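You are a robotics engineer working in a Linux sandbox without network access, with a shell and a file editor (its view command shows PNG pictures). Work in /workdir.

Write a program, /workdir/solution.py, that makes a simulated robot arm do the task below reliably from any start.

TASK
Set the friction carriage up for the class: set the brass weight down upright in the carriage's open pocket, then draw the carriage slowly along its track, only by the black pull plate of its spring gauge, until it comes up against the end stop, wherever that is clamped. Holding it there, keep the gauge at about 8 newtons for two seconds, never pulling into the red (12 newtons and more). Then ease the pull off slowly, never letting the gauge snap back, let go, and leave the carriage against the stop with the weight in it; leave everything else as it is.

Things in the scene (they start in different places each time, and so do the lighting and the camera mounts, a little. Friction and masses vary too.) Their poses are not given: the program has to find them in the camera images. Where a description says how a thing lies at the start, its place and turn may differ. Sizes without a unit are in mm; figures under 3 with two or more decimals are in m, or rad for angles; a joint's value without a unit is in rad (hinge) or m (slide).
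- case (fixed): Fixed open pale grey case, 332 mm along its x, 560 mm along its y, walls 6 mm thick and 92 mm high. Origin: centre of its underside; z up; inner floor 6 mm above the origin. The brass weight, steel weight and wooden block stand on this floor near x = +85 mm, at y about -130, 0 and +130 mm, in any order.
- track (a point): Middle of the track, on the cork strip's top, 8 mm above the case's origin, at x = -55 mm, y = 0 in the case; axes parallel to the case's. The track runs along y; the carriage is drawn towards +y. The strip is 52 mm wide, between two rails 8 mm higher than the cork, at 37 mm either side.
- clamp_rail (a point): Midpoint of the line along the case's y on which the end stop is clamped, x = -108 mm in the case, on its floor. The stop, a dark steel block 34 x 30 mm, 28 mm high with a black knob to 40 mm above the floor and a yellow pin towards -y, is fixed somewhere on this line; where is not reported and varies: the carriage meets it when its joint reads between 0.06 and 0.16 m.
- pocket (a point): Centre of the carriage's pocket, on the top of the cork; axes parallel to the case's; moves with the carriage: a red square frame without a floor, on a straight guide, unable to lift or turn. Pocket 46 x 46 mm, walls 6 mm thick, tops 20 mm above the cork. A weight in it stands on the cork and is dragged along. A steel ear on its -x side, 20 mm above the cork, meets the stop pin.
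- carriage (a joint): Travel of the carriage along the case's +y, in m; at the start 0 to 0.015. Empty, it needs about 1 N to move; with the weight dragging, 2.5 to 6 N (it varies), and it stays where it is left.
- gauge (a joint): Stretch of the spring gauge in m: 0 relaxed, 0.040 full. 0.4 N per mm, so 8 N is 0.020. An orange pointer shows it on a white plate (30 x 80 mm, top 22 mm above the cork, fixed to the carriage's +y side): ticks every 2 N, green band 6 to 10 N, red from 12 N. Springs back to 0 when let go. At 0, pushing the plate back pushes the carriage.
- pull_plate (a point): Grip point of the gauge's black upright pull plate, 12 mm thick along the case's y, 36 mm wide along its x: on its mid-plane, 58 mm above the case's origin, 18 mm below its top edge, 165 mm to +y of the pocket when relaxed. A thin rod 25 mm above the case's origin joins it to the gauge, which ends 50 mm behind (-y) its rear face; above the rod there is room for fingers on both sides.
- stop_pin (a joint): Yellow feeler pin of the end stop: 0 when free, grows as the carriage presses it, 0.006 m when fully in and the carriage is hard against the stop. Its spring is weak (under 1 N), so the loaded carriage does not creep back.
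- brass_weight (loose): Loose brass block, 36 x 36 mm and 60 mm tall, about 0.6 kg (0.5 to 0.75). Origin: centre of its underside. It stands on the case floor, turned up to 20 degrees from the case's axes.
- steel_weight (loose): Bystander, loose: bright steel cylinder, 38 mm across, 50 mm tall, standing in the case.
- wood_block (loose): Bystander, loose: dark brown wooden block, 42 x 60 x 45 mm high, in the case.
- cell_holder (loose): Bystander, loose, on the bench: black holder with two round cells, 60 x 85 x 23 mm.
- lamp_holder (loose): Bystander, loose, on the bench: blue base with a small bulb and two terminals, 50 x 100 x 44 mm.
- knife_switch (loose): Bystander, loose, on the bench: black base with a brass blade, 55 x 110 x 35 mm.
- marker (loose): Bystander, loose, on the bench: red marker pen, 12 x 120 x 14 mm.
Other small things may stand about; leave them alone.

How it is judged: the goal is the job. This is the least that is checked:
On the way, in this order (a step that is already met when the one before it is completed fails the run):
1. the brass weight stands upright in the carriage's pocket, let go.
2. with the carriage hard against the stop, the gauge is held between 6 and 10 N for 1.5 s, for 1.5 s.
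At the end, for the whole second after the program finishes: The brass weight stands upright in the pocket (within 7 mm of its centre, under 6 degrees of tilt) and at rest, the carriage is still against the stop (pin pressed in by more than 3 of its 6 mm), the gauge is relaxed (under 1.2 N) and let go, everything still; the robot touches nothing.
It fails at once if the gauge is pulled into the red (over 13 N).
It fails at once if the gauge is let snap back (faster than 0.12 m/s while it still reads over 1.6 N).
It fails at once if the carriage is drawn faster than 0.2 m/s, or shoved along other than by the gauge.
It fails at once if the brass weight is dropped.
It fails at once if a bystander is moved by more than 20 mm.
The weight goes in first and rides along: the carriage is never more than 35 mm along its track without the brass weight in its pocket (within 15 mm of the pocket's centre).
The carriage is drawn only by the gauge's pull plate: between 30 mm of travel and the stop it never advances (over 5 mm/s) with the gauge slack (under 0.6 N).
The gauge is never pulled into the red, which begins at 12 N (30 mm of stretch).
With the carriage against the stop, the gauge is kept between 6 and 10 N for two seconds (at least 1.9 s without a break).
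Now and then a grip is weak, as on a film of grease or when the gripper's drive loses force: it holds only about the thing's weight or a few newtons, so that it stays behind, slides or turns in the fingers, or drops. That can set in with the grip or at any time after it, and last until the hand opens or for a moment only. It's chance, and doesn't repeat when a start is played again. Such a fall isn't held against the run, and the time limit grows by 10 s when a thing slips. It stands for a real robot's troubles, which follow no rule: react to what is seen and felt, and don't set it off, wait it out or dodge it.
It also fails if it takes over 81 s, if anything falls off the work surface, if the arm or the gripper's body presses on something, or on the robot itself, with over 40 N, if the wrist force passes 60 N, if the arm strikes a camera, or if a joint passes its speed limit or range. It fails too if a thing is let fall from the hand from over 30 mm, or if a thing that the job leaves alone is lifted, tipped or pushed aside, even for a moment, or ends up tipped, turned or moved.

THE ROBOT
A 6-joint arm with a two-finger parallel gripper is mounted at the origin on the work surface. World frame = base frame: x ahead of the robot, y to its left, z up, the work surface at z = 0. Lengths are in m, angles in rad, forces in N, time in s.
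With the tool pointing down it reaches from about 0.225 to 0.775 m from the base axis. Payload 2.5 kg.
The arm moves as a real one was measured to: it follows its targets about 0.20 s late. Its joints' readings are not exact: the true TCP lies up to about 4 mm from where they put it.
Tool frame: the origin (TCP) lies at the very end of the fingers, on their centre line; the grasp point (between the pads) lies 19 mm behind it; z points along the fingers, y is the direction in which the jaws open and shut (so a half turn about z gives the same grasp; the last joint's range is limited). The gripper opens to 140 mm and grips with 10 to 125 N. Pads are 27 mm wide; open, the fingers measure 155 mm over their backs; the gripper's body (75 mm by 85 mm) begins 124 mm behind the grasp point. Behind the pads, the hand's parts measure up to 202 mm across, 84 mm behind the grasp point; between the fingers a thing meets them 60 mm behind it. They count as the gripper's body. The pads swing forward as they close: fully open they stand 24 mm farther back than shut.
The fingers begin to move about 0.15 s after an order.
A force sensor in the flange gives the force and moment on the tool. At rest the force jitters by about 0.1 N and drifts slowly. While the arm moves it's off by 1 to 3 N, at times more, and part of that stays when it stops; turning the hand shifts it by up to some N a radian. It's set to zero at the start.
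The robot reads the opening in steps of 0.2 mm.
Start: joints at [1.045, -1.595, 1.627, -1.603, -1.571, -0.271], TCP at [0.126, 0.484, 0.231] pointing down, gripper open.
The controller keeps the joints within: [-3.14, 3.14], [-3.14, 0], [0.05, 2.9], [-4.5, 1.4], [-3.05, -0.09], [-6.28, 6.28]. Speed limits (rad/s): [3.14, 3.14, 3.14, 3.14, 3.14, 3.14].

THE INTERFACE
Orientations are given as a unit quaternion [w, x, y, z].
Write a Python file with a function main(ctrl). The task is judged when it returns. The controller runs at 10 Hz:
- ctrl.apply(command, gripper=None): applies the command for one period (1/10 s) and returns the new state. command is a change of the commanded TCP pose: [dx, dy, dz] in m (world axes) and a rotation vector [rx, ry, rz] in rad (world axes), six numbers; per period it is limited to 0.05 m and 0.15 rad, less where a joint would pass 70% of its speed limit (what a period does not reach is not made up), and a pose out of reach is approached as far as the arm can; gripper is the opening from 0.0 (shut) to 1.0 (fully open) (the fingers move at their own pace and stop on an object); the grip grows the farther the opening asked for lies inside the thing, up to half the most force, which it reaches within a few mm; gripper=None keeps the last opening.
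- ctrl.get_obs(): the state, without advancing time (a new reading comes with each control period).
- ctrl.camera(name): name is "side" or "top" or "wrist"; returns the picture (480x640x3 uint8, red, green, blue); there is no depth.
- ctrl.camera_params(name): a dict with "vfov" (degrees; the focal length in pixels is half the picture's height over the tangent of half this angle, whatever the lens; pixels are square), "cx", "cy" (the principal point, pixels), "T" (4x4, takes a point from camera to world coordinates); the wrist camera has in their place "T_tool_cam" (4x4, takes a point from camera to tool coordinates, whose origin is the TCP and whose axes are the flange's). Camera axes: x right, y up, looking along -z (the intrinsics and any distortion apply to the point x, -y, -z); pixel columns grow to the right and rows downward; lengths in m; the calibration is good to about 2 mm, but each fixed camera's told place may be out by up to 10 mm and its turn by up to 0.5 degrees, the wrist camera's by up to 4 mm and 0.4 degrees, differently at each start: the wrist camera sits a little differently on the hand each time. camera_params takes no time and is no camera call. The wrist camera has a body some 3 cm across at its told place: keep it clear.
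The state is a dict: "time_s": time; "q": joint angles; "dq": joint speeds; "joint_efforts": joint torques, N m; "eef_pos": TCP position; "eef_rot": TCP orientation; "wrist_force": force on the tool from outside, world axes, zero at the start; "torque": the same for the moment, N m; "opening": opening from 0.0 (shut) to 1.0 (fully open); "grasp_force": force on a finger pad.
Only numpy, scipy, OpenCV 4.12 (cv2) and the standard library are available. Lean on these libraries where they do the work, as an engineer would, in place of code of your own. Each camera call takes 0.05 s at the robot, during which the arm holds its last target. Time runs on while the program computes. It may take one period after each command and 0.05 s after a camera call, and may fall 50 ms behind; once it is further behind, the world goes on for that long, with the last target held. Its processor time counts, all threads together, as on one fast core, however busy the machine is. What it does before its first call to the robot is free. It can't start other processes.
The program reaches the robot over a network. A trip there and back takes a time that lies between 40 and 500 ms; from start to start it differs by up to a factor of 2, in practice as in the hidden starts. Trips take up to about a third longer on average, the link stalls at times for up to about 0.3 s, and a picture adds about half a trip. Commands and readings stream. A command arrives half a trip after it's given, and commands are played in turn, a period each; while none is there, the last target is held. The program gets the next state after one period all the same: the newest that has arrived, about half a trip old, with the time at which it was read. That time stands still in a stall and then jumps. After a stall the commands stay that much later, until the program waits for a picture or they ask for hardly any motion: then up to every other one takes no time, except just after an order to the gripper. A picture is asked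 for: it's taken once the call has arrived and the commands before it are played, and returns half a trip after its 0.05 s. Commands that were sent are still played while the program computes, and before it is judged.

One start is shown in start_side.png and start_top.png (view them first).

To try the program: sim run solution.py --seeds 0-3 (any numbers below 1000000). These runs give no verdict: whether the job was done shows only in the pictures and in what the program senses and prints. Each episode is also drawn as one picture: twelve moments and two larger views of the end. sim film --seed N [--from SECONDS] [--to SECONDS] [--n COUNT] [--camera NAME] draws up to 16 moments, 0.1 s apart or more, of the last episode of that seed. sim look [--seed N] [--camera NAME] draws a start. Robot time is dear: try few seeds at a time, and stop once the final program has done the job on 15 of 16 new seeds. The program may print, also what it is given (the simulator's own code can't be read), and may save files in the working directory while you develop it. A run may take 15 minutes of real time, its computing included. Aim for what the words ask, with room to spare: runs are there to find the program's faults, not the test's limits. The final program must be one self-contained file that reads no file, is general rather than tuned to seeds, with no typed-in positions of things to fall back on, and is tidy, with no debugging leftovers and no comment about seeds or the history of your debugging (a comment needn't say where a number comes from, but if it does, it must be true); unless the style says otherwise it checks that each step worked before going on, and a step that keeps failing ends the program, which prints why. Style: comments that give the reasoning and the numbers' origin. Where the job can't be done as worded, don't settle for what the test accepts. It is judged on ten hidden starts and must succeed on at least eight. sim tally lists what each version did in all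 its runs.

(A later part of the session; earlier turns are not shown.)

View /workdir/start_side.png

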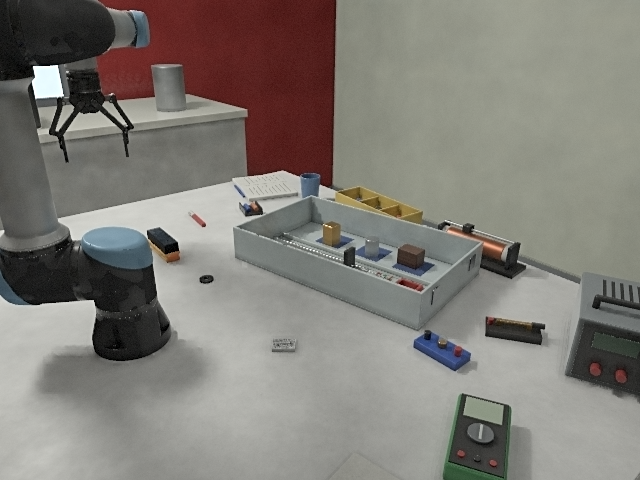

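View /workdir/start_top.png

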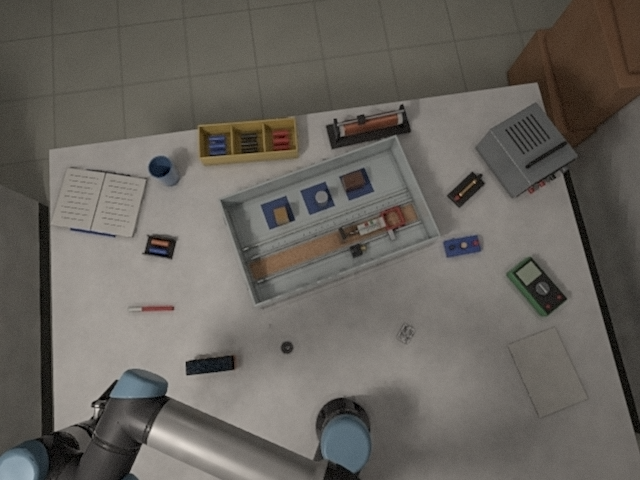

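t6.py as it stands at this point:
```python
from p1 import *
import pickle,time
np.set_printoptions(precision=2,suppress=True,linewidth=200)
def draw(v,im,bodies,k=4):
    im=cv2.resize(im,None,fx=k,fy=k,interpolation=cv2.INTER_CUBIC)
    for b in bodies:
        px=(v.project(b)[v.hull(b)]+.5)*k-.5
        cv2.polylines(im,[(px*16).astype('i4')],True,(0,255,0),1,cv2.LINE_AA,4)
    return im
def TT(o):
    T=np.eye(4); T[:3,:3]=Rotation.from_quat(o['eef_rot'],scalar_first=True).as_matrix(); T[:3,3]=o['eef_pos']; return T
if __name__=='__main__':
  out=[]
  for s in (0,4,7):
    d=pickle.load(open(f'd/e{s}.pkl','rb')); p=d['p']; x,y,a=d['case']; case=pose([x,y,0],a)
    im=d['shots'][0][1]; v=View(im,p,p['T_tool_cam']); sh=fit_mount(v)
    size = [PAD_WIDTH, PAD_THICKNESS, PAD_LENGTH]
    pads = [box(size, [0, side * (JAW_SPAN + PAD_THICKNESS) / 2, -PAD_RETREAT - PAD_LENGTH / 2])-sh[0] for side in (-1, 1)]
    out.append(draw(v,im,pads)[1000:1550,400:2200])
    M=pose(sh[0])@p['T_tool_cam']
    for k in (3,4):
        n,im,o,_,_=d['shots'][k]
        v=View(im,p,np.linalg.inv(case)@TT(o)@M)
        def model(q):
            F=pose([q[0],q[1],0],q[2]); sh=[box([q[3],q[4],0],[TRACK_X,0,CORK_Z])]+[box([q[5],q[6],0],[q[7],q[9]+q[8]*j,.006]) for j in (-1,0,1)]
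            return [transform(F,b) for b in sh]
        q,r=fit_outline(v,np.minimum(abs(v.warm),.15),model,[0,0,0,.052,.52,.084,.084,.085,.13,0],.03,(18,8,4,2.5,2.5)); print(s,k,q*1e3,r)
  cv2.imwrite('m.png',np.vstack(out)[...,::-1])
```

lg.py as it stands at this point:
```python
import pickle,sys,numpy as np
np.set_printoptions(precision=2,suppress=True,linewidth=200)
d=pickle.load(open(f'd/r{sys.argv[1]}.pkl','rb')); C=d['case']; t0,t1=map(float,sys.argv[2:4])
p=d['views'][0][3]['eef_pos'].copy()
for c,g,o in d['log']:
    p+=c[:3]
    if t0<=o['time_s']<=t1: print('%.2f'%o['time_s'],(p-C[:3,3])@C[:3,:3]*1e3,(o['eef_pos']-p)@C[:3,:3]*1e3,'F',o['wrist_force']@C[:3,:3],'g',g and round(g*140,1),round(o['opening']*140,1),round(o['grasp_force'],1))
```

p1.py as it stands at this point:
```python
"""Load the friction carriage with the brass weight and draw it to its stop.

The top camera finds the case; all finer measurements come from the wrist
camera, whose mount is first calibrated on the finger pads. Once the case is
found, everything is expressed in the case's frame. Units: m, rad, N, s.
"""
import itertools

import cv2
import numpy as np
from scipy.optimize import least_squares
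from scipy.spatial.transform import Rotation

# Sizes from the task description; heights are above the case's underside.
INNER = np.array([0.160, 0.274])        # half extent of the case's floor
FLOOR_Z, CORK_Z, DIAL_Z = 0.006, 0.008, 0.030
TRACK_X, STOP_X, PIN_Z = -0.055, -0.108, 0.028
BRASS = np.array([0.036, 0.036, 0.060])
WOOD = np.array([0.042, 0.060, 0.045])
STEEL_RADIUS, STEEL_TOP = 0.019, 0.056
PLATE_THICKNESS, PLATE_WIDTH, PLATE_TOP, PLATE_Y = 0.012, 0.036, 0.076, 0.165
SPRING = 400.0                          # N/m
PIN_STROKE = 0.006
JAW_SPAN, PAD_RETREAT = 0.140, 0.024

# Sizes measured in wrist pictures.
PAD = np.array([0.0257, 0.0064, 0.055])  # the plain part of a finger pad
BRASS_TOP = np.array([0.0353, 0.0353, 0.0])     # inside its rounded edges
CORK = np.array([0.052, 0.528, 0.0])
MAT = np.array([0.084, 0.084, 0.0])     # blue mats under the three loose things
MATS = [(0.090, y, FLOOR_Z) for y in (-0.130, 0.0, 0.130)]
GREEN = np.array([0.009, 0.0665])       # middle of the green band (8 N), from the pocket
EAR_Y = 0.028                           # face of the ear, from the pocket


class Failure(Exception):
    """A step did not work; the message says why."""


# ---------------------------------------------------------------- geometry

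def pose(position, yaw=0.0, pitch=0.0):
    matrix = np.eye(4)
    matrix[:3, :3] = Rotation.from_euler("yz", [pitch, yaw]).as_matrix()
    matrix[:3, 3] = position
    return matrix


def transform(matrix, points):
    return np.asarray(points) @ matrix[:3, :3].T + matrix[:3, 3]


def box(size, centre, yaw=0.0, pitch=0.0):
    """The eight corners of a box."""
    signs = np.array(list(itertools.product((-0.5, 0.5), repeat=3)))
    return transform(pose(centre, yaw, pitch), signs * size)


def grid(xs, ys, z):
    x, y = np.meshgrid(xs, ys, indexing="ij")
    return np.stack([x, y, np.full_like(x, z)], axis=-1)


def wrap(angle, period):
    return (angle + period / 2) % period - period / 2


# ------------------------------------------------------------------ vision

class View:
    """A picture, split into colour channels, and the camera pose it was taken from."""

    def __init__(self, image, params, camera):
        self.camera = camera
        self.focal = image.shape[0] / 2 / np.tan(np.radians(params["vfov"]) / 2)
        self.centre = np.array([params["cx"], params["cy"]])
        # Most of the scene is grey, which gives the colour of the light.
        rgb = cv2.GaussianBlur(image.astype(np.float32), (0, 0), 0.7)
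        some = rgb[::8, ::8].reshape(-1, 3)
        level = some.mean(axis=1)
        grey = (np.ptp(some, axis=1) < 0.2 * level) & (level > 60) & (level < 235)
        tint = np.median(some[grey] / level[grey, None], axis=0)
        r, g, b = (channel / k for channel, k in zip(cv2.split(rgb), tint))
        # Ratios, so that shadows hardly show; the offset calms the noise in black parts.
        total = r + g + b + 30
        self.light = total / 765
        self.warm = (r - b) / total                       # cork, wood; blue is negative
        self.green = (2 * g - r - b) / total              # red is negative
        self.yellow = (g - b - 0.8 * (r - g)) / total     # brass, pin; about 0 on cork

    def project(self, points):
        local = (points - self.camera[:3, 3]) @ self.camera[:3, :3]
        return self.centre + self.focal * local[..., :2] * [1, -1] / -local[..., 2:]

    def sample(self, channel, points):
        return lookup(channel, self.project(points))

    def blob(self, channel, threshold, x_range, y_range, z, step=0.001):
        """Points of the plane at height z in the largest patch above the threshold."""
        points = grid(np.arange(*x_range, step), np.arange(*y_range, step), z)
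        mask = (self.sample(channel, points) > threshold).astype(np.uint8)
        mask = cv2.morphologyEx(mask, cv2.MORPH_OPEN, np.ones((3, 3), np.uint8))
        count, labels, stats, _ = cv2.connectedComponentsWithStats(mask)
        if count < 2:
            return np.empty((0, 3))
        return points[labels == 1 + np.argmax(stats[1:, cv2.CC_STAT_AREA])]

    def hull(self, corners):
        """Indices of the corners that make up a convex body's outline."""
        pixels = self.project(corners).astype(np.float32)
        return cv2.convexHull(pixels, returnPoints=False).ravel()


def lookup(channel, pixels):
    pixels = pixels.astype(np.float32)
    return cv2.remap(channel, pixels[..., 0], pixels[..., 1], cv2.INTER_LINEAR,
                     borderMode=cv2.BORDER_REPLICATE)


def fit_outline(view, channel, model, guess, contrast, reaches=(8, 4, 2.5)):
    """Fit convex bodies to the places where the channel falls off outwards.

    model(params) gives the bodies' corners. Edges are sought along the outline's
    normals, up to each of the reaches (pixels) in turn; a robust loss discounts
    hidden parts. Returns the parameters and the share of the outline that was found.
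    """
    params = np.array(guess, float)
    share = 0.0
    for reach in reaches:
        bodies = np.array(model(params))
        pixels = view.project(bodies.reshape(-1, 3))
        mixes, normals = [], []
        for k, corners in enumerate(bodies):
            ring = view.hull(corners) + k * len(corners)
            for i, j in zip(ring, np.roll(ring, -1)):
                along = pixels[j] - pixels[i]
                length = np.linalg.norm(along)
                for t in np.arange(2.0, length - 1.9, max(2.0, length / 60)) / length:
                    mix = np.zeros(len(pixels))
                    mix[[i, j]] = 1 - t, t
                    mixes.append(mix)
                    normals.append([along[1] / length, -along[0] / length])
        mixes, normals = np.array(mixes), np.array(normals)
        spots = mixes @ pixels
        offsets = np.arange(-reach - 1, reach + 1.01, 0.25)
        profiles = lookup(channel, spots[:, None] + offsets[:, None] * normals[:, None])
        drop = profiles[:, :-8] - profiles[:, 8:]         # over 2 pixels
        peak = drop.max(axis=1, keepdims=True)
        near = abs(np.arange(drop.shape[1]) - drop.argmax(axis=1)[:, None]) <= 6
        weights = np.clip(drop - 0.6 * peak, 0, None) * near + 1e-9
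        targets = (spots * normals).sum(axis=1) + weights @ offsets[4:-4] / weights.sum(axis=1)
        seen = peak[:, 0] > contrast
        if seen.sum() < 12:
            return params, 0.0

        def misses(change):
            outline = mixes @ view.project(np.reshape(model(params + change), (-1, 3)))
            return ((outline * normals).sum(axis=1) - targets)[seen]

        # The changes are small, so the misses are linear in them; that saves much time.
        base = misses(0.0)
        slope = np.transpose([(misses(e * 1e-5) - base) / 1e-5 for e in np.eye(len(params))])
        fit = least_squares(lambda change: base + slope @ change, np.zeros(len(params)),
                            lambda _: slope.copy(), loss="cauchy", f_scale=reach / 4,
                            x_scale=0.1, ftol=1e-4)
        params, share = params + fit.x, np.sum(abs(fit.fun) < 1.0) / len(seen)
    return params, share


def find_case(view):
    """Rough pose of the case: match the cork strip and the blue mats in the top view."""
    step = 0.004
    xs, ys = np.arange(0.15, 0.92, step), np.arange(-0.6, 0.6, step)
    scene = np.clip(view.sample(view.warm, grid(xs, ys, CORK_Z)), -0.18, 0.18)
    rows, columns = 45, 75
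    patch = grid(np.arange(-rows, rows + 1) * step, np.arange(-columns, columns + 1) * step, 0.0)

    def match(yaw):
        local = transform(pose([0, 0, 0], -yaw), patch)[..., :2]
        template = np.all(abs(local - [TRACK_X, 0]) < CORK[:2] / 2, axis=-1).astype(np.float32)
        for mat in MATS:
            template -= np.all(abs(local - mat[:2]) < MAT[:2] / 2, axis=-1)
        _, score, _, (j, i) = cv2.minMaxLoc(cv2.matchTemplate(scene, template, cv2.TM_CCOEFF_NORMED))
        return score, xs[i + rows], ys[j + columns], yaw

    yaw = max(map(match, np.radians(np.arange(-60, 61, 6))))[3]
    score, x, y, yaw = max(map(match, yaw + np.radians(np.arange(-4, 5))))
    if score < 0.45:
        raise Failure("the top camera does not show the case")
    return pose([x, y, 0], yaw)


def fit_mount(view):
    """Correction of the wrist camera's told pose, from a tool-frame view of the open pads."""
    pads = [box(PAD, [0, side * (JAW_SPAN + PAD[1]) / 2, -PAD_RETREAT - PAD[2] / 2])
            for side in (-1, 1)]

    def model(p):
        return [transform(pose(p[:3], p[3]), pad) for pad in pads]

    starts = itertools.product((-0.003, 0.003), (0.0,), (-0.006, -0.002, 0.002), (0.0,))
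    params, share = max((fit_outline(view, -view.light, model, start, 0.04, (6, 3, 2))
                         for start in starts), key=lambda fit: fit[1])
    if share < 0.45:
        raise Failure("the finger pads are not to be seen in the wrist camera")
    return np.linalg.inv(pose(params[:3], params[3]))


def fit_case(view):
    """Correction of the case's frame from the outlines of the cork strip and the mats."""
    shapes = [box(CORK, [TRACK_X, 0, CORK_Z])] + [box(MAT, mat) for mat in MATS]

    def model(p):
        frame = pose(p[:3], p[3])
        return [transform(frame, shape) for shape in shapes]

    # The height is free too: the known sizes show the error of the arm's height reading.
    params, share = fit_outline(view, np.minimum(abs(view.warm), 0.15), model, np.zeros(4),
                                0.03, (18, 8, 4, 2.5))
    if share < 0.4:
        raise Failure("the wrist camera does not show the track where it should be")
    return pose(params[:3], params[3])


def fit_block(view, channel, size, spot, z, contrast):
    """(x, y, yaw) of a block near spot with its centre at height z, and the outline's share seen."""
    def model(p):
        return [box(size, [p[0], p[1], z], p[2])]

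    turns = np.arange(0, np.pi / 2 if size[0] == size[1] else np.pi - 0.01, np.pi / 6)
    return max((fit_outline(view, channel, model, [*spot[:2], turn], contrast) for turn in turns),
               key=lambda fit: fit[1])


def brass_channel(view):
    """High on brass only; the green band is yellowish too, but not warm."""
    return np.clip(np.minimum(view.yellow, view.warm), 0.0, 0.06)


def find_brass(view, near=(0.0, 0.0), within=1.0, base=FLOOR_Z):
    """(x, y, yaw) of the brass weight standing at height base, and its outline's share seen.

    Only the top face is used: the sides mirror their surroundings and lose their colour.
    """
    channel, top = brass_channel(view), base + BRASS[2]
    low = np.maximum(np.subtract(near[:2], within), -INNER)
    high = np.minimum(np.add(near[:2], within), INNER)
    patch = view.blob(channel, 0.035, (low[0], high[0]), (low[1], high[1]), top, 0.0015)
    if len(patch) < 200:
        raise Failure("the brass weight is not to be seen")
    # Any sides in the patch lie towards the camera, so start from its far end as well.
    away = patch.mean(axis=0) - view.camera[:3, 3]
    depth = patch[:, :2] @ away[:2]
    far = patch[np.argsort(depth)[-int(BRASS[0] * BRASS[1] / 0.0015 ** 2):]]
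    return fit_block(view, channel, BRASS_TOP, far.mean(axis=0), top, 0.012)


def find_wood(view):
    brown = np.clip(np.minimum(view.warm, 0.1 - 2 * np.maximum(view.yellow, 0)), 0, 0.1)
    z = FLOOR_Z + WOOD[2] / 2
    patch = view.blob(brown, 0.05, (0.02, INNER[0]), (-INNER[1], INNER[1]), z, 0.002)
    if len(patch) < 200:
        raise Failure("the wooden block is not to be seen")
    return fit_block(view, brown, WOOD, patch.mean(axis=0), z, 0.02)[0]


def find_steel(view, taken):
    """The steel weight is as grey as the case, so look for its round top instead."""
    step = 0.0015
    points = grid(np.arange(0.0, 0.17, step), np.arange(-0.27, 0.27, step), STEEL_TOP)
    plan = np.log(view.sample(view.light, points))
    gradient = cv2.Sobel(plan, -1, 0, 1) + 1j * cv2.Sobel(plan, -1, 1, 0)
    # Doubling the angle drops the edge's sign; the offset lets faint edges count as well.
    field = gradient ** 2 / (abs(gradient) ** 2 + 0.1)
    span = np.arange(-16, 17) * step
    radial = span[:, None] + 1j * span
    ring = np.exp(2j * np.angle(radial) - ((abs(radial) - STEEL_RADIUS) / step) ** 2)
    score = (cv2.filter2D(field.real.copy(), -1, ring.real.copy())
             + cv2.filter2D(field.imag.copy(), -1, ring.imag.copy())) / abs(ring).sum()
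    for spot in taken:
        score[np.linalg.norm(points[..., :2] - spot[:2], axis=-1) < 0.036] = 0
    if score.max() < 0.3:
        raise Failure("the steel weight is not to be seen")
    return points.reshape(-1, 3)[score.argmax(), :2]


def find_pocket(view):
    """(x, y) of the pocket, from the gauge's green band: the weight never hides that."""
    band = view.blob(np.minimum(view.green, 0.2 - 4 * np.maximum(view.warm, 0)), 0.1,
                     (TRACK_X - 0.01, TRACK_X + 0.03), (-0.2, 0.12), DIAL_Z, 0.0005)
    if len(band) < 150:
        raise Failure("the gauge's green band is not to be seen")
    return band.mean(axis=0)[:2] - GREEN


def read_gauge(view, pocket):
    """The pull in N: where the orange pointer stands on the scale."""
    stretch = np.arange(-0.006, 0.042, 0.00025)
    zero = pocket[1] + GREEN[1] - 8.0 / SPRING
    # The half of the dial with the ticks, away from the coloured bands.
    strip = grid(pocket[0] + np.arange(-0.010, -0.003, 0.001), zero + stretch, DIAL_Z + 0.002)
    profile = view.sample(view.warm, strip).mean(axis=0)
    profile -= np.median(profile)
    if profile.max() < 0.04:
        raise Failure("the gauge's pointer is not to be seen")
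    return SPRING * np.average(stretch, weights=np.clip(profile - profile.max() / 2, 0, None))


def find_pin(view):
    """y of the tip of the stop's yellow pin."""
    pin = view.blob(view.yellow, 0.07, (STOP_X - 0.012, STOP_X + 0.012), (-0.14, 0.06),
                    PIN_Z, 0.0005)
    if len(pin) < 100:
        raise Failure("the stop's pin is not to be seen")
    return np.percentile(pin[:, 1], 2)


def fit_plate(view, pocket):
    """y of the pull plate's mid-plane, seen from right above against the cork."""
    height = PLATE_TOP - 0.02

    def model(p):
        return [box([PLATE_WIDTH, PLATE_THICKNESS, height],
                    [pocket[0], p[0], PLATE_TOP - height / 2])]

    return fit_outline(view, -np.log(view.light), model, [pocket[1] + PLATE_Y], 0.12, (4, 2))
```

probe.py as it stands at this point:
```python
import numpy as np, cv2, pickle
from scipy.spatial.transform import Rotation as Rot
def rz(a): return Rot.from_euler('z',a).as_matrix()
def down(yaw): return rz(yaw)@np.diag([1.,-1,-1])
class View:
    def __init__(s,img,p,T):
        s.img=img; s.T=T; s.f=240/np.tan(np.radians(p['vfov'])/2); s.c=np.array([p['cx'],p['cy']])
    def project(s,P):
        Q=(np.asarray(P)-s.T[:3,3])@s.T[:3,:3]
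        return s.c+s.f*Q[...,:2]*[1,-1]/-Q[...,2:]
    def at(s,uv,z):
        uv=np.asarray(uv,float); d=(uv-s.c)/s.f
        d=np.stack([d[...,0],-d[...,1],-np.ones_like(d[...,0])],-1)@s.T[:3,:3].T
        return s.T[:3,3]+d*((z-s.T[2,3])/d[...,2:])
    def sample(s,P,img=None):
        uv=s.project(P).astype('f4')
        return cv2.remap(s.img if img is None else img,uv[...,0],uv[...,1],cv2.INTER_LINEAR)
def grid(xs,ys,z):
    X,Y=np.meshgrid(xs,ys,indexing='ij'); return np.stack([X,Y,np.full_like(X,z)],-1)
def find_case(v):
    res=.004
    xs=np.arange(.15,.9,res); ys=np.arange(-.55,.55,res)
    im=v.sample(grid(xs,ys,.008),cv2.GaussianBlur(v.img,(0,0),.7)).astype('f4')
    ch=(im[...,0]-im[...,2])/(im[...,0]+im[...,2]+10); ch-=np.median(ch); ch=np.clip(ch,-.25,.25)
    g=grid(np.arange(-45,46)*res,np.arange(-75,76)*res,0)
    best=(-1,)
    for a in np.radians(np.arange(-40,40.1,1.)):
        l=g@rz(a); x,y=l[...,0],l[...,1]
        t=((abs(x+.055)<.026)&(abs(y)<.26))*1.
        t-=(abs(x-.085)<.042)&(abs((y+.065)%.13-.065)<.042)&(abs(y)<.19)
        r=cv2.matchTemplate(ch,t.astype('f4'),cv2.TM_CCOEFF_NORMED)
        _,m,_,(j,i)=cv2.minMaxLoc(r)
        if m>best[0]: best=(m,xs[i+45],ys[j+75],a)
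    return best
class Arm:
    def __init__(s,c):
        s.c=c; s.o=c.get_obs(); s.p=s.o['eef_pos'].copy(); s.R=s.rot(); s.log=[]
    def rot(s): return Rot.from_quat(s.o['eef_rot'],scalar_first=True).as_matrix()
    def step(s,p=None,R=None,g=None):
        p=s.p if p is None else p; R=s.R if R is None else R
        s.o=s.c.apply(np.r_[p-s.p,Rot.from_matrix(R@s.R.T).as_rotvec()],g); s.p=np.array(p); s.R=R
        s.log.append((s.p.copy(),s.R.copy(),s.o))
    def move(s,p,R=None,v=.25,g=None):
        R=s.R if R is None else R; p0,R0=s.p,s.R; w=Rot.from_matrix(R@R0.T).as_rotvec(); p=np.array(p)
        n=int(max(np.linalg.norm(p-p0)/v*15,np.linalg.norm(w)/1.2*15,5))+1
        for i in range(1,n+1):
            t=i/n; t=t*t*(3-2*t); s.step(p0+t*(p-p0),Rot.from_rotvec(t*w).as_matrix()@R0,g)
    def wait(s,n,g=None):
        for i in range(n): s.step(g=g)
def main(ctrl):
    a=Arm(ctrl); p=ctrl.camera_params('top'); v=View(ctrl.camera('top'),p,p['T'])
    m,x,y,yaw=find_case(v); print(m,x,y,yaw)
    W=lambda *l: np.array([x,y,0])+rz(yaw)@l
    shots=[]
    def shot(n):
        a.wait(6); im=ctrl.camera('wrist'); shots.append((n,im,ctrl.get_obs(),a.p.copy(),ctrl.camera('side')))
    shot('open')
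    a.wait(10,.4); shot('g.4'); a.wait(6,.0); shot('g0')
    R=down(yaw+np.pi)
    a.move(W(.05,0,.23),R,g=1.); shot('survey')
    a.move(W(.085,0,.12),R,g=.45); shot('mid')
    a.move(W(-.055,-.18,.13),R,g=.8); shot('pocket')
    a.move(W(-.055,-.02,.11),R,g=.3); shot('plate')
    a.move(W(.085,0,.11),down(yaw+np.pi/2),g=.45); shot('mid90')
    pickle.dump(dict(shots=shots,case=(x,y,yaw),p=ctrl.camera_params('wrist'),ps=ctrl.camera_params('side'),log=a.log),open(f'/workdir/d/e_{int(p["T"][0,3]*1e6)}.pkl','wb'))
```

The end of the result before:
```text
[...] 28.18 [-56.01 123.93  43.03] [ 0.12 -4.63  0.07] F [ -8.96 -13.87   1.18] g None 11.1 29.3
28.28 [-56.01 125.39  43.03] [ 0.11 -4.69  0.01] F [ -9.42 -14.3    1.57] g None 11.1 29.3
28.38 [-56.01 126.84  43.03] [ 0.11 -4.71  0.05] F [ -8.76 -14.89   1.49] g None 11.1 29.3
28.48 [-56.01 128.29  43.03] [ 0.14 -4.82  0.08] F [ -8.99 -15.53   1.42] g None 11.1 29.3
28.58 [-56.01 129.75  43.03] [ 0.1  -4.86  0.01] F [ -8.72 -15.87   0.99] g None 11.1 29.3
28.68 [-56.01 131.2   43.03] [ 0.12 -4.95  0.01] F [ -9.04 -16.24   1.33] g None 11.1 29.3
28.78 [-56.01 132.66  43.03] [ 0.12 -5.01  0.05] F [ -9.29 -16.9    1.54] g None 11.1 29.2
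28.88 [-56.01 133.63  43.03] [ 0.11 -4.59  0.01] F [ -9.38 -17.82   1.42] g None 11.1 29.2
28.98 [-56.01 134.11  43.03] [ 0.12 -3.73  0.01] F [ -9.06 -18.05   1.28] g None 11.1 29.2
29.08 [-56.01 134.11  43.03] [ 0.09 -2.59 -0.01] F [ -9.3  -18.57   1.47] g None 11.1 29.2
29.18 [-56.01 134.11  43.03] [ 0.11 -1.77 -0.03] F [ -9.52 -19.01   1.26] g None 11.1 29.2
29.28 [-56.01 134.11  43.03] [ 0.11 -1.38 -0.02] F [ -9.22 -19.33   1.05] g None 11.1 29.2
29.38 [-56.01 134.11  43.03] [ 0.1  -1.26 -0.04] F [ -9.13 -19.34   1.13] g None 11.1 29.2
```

```bash
cd /workdir; cat > vw.py <<'E'
import pickle,sys,numpy as np,cv2
d=pickle.load(open(f'd/r{sys.argv[1]}.pkl','rb')); V=d['views'][2:]
if len(sys.argv)>2: V=[V[int(i)] for i in sys.argv[2].split(',')]
ims=[cv2.putText(v[0][...,::-1].copy(),'%.1f'%v[3]['time_s'],(5,470),0,1,(0,255,255),2) for v in V]
while len(ims)%3: ims.append(ims[0]*0)
cv2.imwrite('m.png',np.vstack([np.hstack(ims[i:i+3]) for i in range(0,len(ims),3)]))
E
python3 vw.py 0
```

View /workdir/m.png

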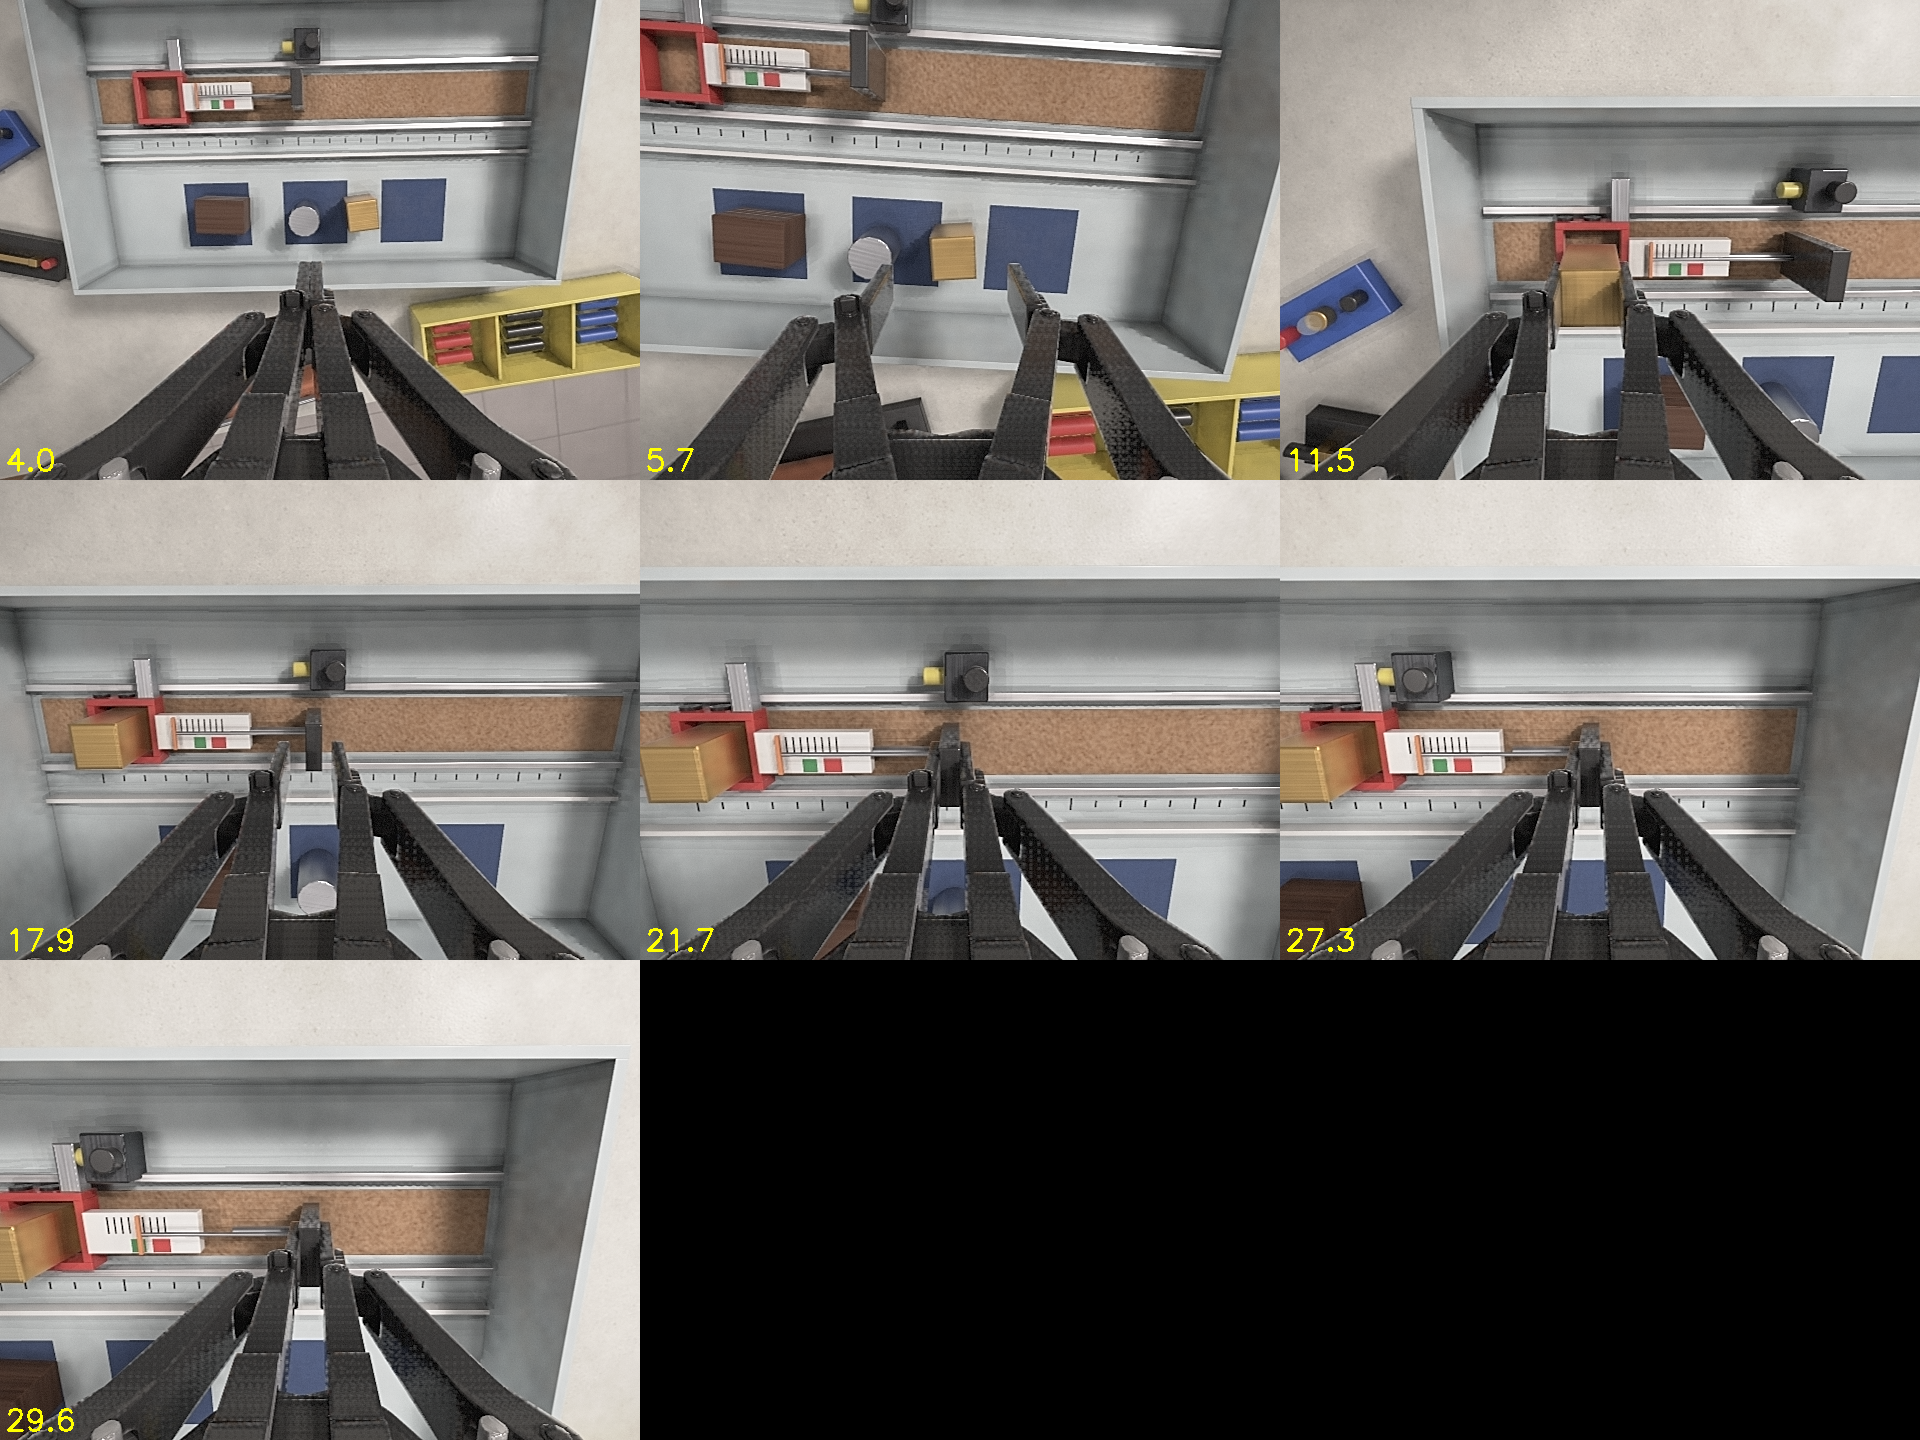

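```bash
cd /workdir; cat > t10.py <<'E'
from t6 import *
d=pickle.load(open('d/r0.pkl','rb'))
for k,(im,p,cam,o) in enumerate(d['views']):
    if k<2 or k==3: continue
    v=View(im,p,cam)
    g=v.blob(np.minimum(v.green, 0.2 - 4 * np.maximum(v.warm, 0)), 0.1,(TRACK_X - 0.01, TRACK_X + 0.03), (-0.2, 0.12), DIAL_Z, 0.0005).mean(0)
    r=v.blob(-v.green,.1,(TRACK_X-.005,TRACK_X+.025),(g[1]+.005,g[1]+.035),DIAL_Z,.0005); 
    q,sh=fit_outline(v,-v.green,lambda q:[box([q[2],q[3],0],[q[0],q[1],DIAL_Z])],[*r.mean(0)[:2],.01,.012],.03,(3,2))
    w,sw=fit_outline(v,v.light,lambda q:[box([q[2],q[3],0],[q[0],q[1],DIAL_Z])],[q[0]-.009,q[1]-.014,.03,.08],.05,(3,2))
    ys=np.arange(-.045,-.004,.0002); 
    pr=v.sample(v.warm,grid(q[0]-.009+np.arange(-.01,-.003,.001),q[1]+ys,DIAL_Z)).mean(0); pr-=np.median(pr); ptr=np.average(ys,weights=np.clip(pr-pr.max()/2,0,None))
    tk=v.sample(v.light,grid(q[0]-.009+np.arange(-.01,-.003,.001),q[1]+ys,DIAL_Z)).mean(0)
    from scipy.signal import find_peaks
    pin=v.blob(v.yellow, 0.07, (STOP_X - 0.012, STOP_X + 0.012), (-0.14, 0.06),PIN_Z, 0.0005)
    print(round(o['time_s'],1),'cam',cam[:3,3]*1e3,'green',g[:2]*1e3,'red',r.mean(0)[:2]*1e3,q*1e3,'dial',w*1e3,round(sw,2),'\n    ptr',round(ptr*1e3,2),'ticks',ys[find_peaks(-tk,prominence=.08)[0]]*1e3,'pin',np.percentile(pin[:,1],[2,98])*1e3,len(pin))
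E
python3 t10.py
```

```text
4.0 cam [ 13.11   4.41 470.37] green [ -46.59 -115.6 ] red [-46.6  -99.33] [-46.65 -99.4    8.73  11.35] dial [ -55.27 -111.83   30.64   81.05] 0.99 
    ptr -37.35 ticks [-31.8 -26.2 -21.4 -16.  -11.2  -6.2] pin [-32.5 -20.5] 530
11.5 cam [-137.18 -177.14  296.14] green [ -47.57 -115.46] red [-47.74 -99.28] [-47.78 -99.3    8.82  11.77] dial [ -57.8  -112.52   32.35   80.  ] 0.83 
    ptr -36.16 ticks [-39.6 -31.6 -26.2 -21.4 -16.4 -11.2  -6.4] pin [-38.5 -19. ] 1016
17.9 cam [-138.16  -12.2   320.59] green [ -46.99 -114.84] red [-46.98 -98.4 ] [-47.04 -98.56   8.92  11.73] dial [ -56.53 -110.77   30.83   81.68] 0.96 
    ptr -37.68 ticks [-36.4 -31.4 -26.4 -21.4 -16.2 -11.2  -6.2] pin [-32.  -19.5] 593
21.7 cam [-137.58   -9.77  263.63] green [ -47.33 -115.01] red [-47.43 -98.8 ] [-47.41 -98.79   9.24  11.9 ] dial [ -56.77 -111.08   30.48   81.49] 0.91 
    ptr -37.18 ticks [-36.  -31.4 -26.2 -21.2 -16.2 -11.2  -6.2] pin [-32.5 -20. ] 584
27.3 cam [-137.51  116.94  263.67] green [-47.22   4.49] red [-47.3   20.59] [-47.31  20.65   9.21  11.97] dial [-56.66   7.81  30.48  80.41] 0.97 
    ptr -30.04 ticks [-36.2 -28.8 -26.2 -21.2 -16.2 -11.2  -6.2] pin [-31. -21.] 425
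29.6 cam [-137.48  138.37  263.6 ] green [-47.21   6.49] red [-47.25  26.49] [-47.39  26.5    9.07  11.98] dial [-56.7   13.71  30.5   80.44] 0.99 
    ptr -14.89 ticks [-36.2 -31.2 -26.2 -21.2 -13.8 -11.2  -6.2] pin [-25. -21.] 144
```

```bash
cd /workdir; python3 - <<'E'
s=open('p1.py').read()
a=s.index("def find_pocket"); b=s.index("def find_pin")
s=s[:a]+'''def find_pocket(view):
    """(x, y) of the pocket, from the gauge's red band: neither weight nor pointer hides that.

    The green band next to it, the only green thing in the case, tells it from the red frame.
    """
    across = (TRACK_X - 0.005, TRACK_X + 0.025)
    green = view.blob(np.minimum(view.green, 0.2 - 4 * np.maximum(view.warm, 0)), 0.1,
                      across, (-0.2, 0.12), DIAL_Z, 0.0005)
    if len(green) < 40:
        raise Failure("the gauge's green band is not to be seen")
    y = green[:, 1].mean()
    red = view.blob(-view.green, 0.1, across, (y, y + 0.035), DIAL_Z, 0.0005)
    if len(red) < 250:
        raise Failure("the gauge's red band is not to be seen")
    return red.mean(axis=0)[:2] - RED_BAND


def read_gauge(view, pocket):
    """The pull in N: where the orange pointer stands on the scale."""
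    stretch = np.arange(-0.006, 0.042, 0.00025)
    # The half of the dial with the ticks, away from the coloured bands.
    strip = grid(pocket[0] + np.arange(-0.010, -0.003, 0.001), pocket[1] + ZERO_Y + stretch, POINTER_Z)
    profile = view.sample(view.warm, strip).mean(axis=0)
    profile -= np.median(profile)
    if profile.max() < 0.04:
        raise Failure("the gauge's pointer is not to be seen")
    return SPRING * np.average(stretch, weights=np.clip(profile - profile.max() / 2, 0, None))


'''+s[b:]
a=s.index("GREEN = "); b=s.index("class Failure")
s=s[:a]+'''RED_BAND = np.array([0.009, 0.0826])    # its middle, from the pocket's centre
ZERO_Y, POINTER_Z = 0.0464, 0.0335      # the scale's zero, from the pocket's centre
STOPPED_Y = -0.024                      # pocket's centre at the stop, from the free pin's tip


'''+s[b:]
open('p1.py','w').write(s)
E
cat > t11.py <<'E'
from t6 import *
d=pickle.load(open('d/r0.pkl','rb'))
for k,(im,p,cam,o) in enumerate(d['views']):
    if k<2 or k==3: continue
    v=View(im,p,cam); pk=find_pocket(v); print(pk*1e3,read_gauge(v,pk))
import scipy.signal as ss
for k in (2,3,5,6):
    im,p,cam,o=d['views'][k]; v=View(im,p,cam); xs=np.arange(-.11,.05,.0005)
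    pr=v.sample(v.light,grid(xs,np.arange(.08,.14,.002),.016)).mean(1); g=np.gradient(pr)
    print(cam[:3,3]*1e3,xs[ss.find_peaks(g,height=.01)[0]]*1e3,xs[ss.find_peaks(-g,height=.01)[0]]*1e3)
E
python3 t11.py
python3 - <<'E'
s=open('/workdir/p1.py').read()+open('/workdir/p2.py').read()
s+='''
def main(ctrl):
    arm=Arm(ctrl); survey(arm)
    for x in (0.021,0.003,-0.018):
        arm.move([x,0.2,0.08,np.pi/2],[x,0.2,0.024,np.pi/2],speed=.2); arm.settle(); f=arm.rest_force()
        while arm.force[2]-f[2]<3 and arm.target[2]>0.003: arm.step(arm.target-[0,0,.0008,0])
        print(x,arm.hand,arm.force-f); arm.move([x,.2,.03,np.pi/2])
'''
open('/workdir/probe.py','w').write(s)
E
sim run probe.py --seeds 3
```

```text
[ -55.6  -181.93] -0.03962538330815488
[ -56.74 -181.88] -0.21334466969195517
[ -55.98 -181.  ] -0.05741879246421883
[ -56.43 -181.4 ] 0.3699342744710461
[-56.3  -62.01] 3.237906327063436
[-56.25 -56.11] 9.283902212603975
[ 13.11   4.41 470.37] [-103.   -95.   -82.   -28.5  -21.5  -18.5   -9.    -2.     4.5   12.5   20.5   24. ] [-98.  -89.  -79.5 -25.  -15.5  -5.5   9.   16.5  46.5]
[  2.04  55.14 335.74] [-95.  -85.  -81.5 -28.5 -22.  -19.  -12.   -9.5  -2.5   2.5  12.   19.5  23.5] [-98.5 -97.  -90.  -79.5 -30.  -25.  -20.  -16.   -6.5   8.5  16.   26.   45.5]
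[-138.16  -12.2   320.59] [-96.  -93.  -86.5 -32.5 -23.  -12.    8.5  12.5  21. ] [-100.5  -98.   -94.5  -90.5  -84.   -30.5  -28.5  -26.   -21.   -17.     5.    16.5   41. ]
[-137.58   -9.77  263.63] [-107.5  -96.5  -93.5  -86.5  -34.   -22.5  -19.   -14.5   -2.5    7.5   12.5   21. ] [-109.  -101.   -98.   -94.5  -91.   -88.5  -84.5  -31.5  -27.   -21.   -17.     5.    17.    39.5]
seed 3: ran (17.86 s, 0.05 s of it while the program computed)
  peaks (forces smoothed over 0.04 s; joint_speed as a share of its limit): {'wrist_N': 36.03, 'joint_speed': 0.44}
  printed:
    0.021 [0.02120958 0.19998768 0.02033473 1.57086092] [-5.09378984 -0.18055815 13.13841645]
    0.003 [0.00315655 0.19997994 0.00834648 1.57084894] [-7.24272149 -0.3985652  16.17726251]
    -0.018 [-0.017906    0.19995782  0.01834014  1.570777  ] [-3.16763127 -0.40613834  8.26597437]
seed 3 drawn, picture: /workdir/pics/film_19_3.png
1 run
```

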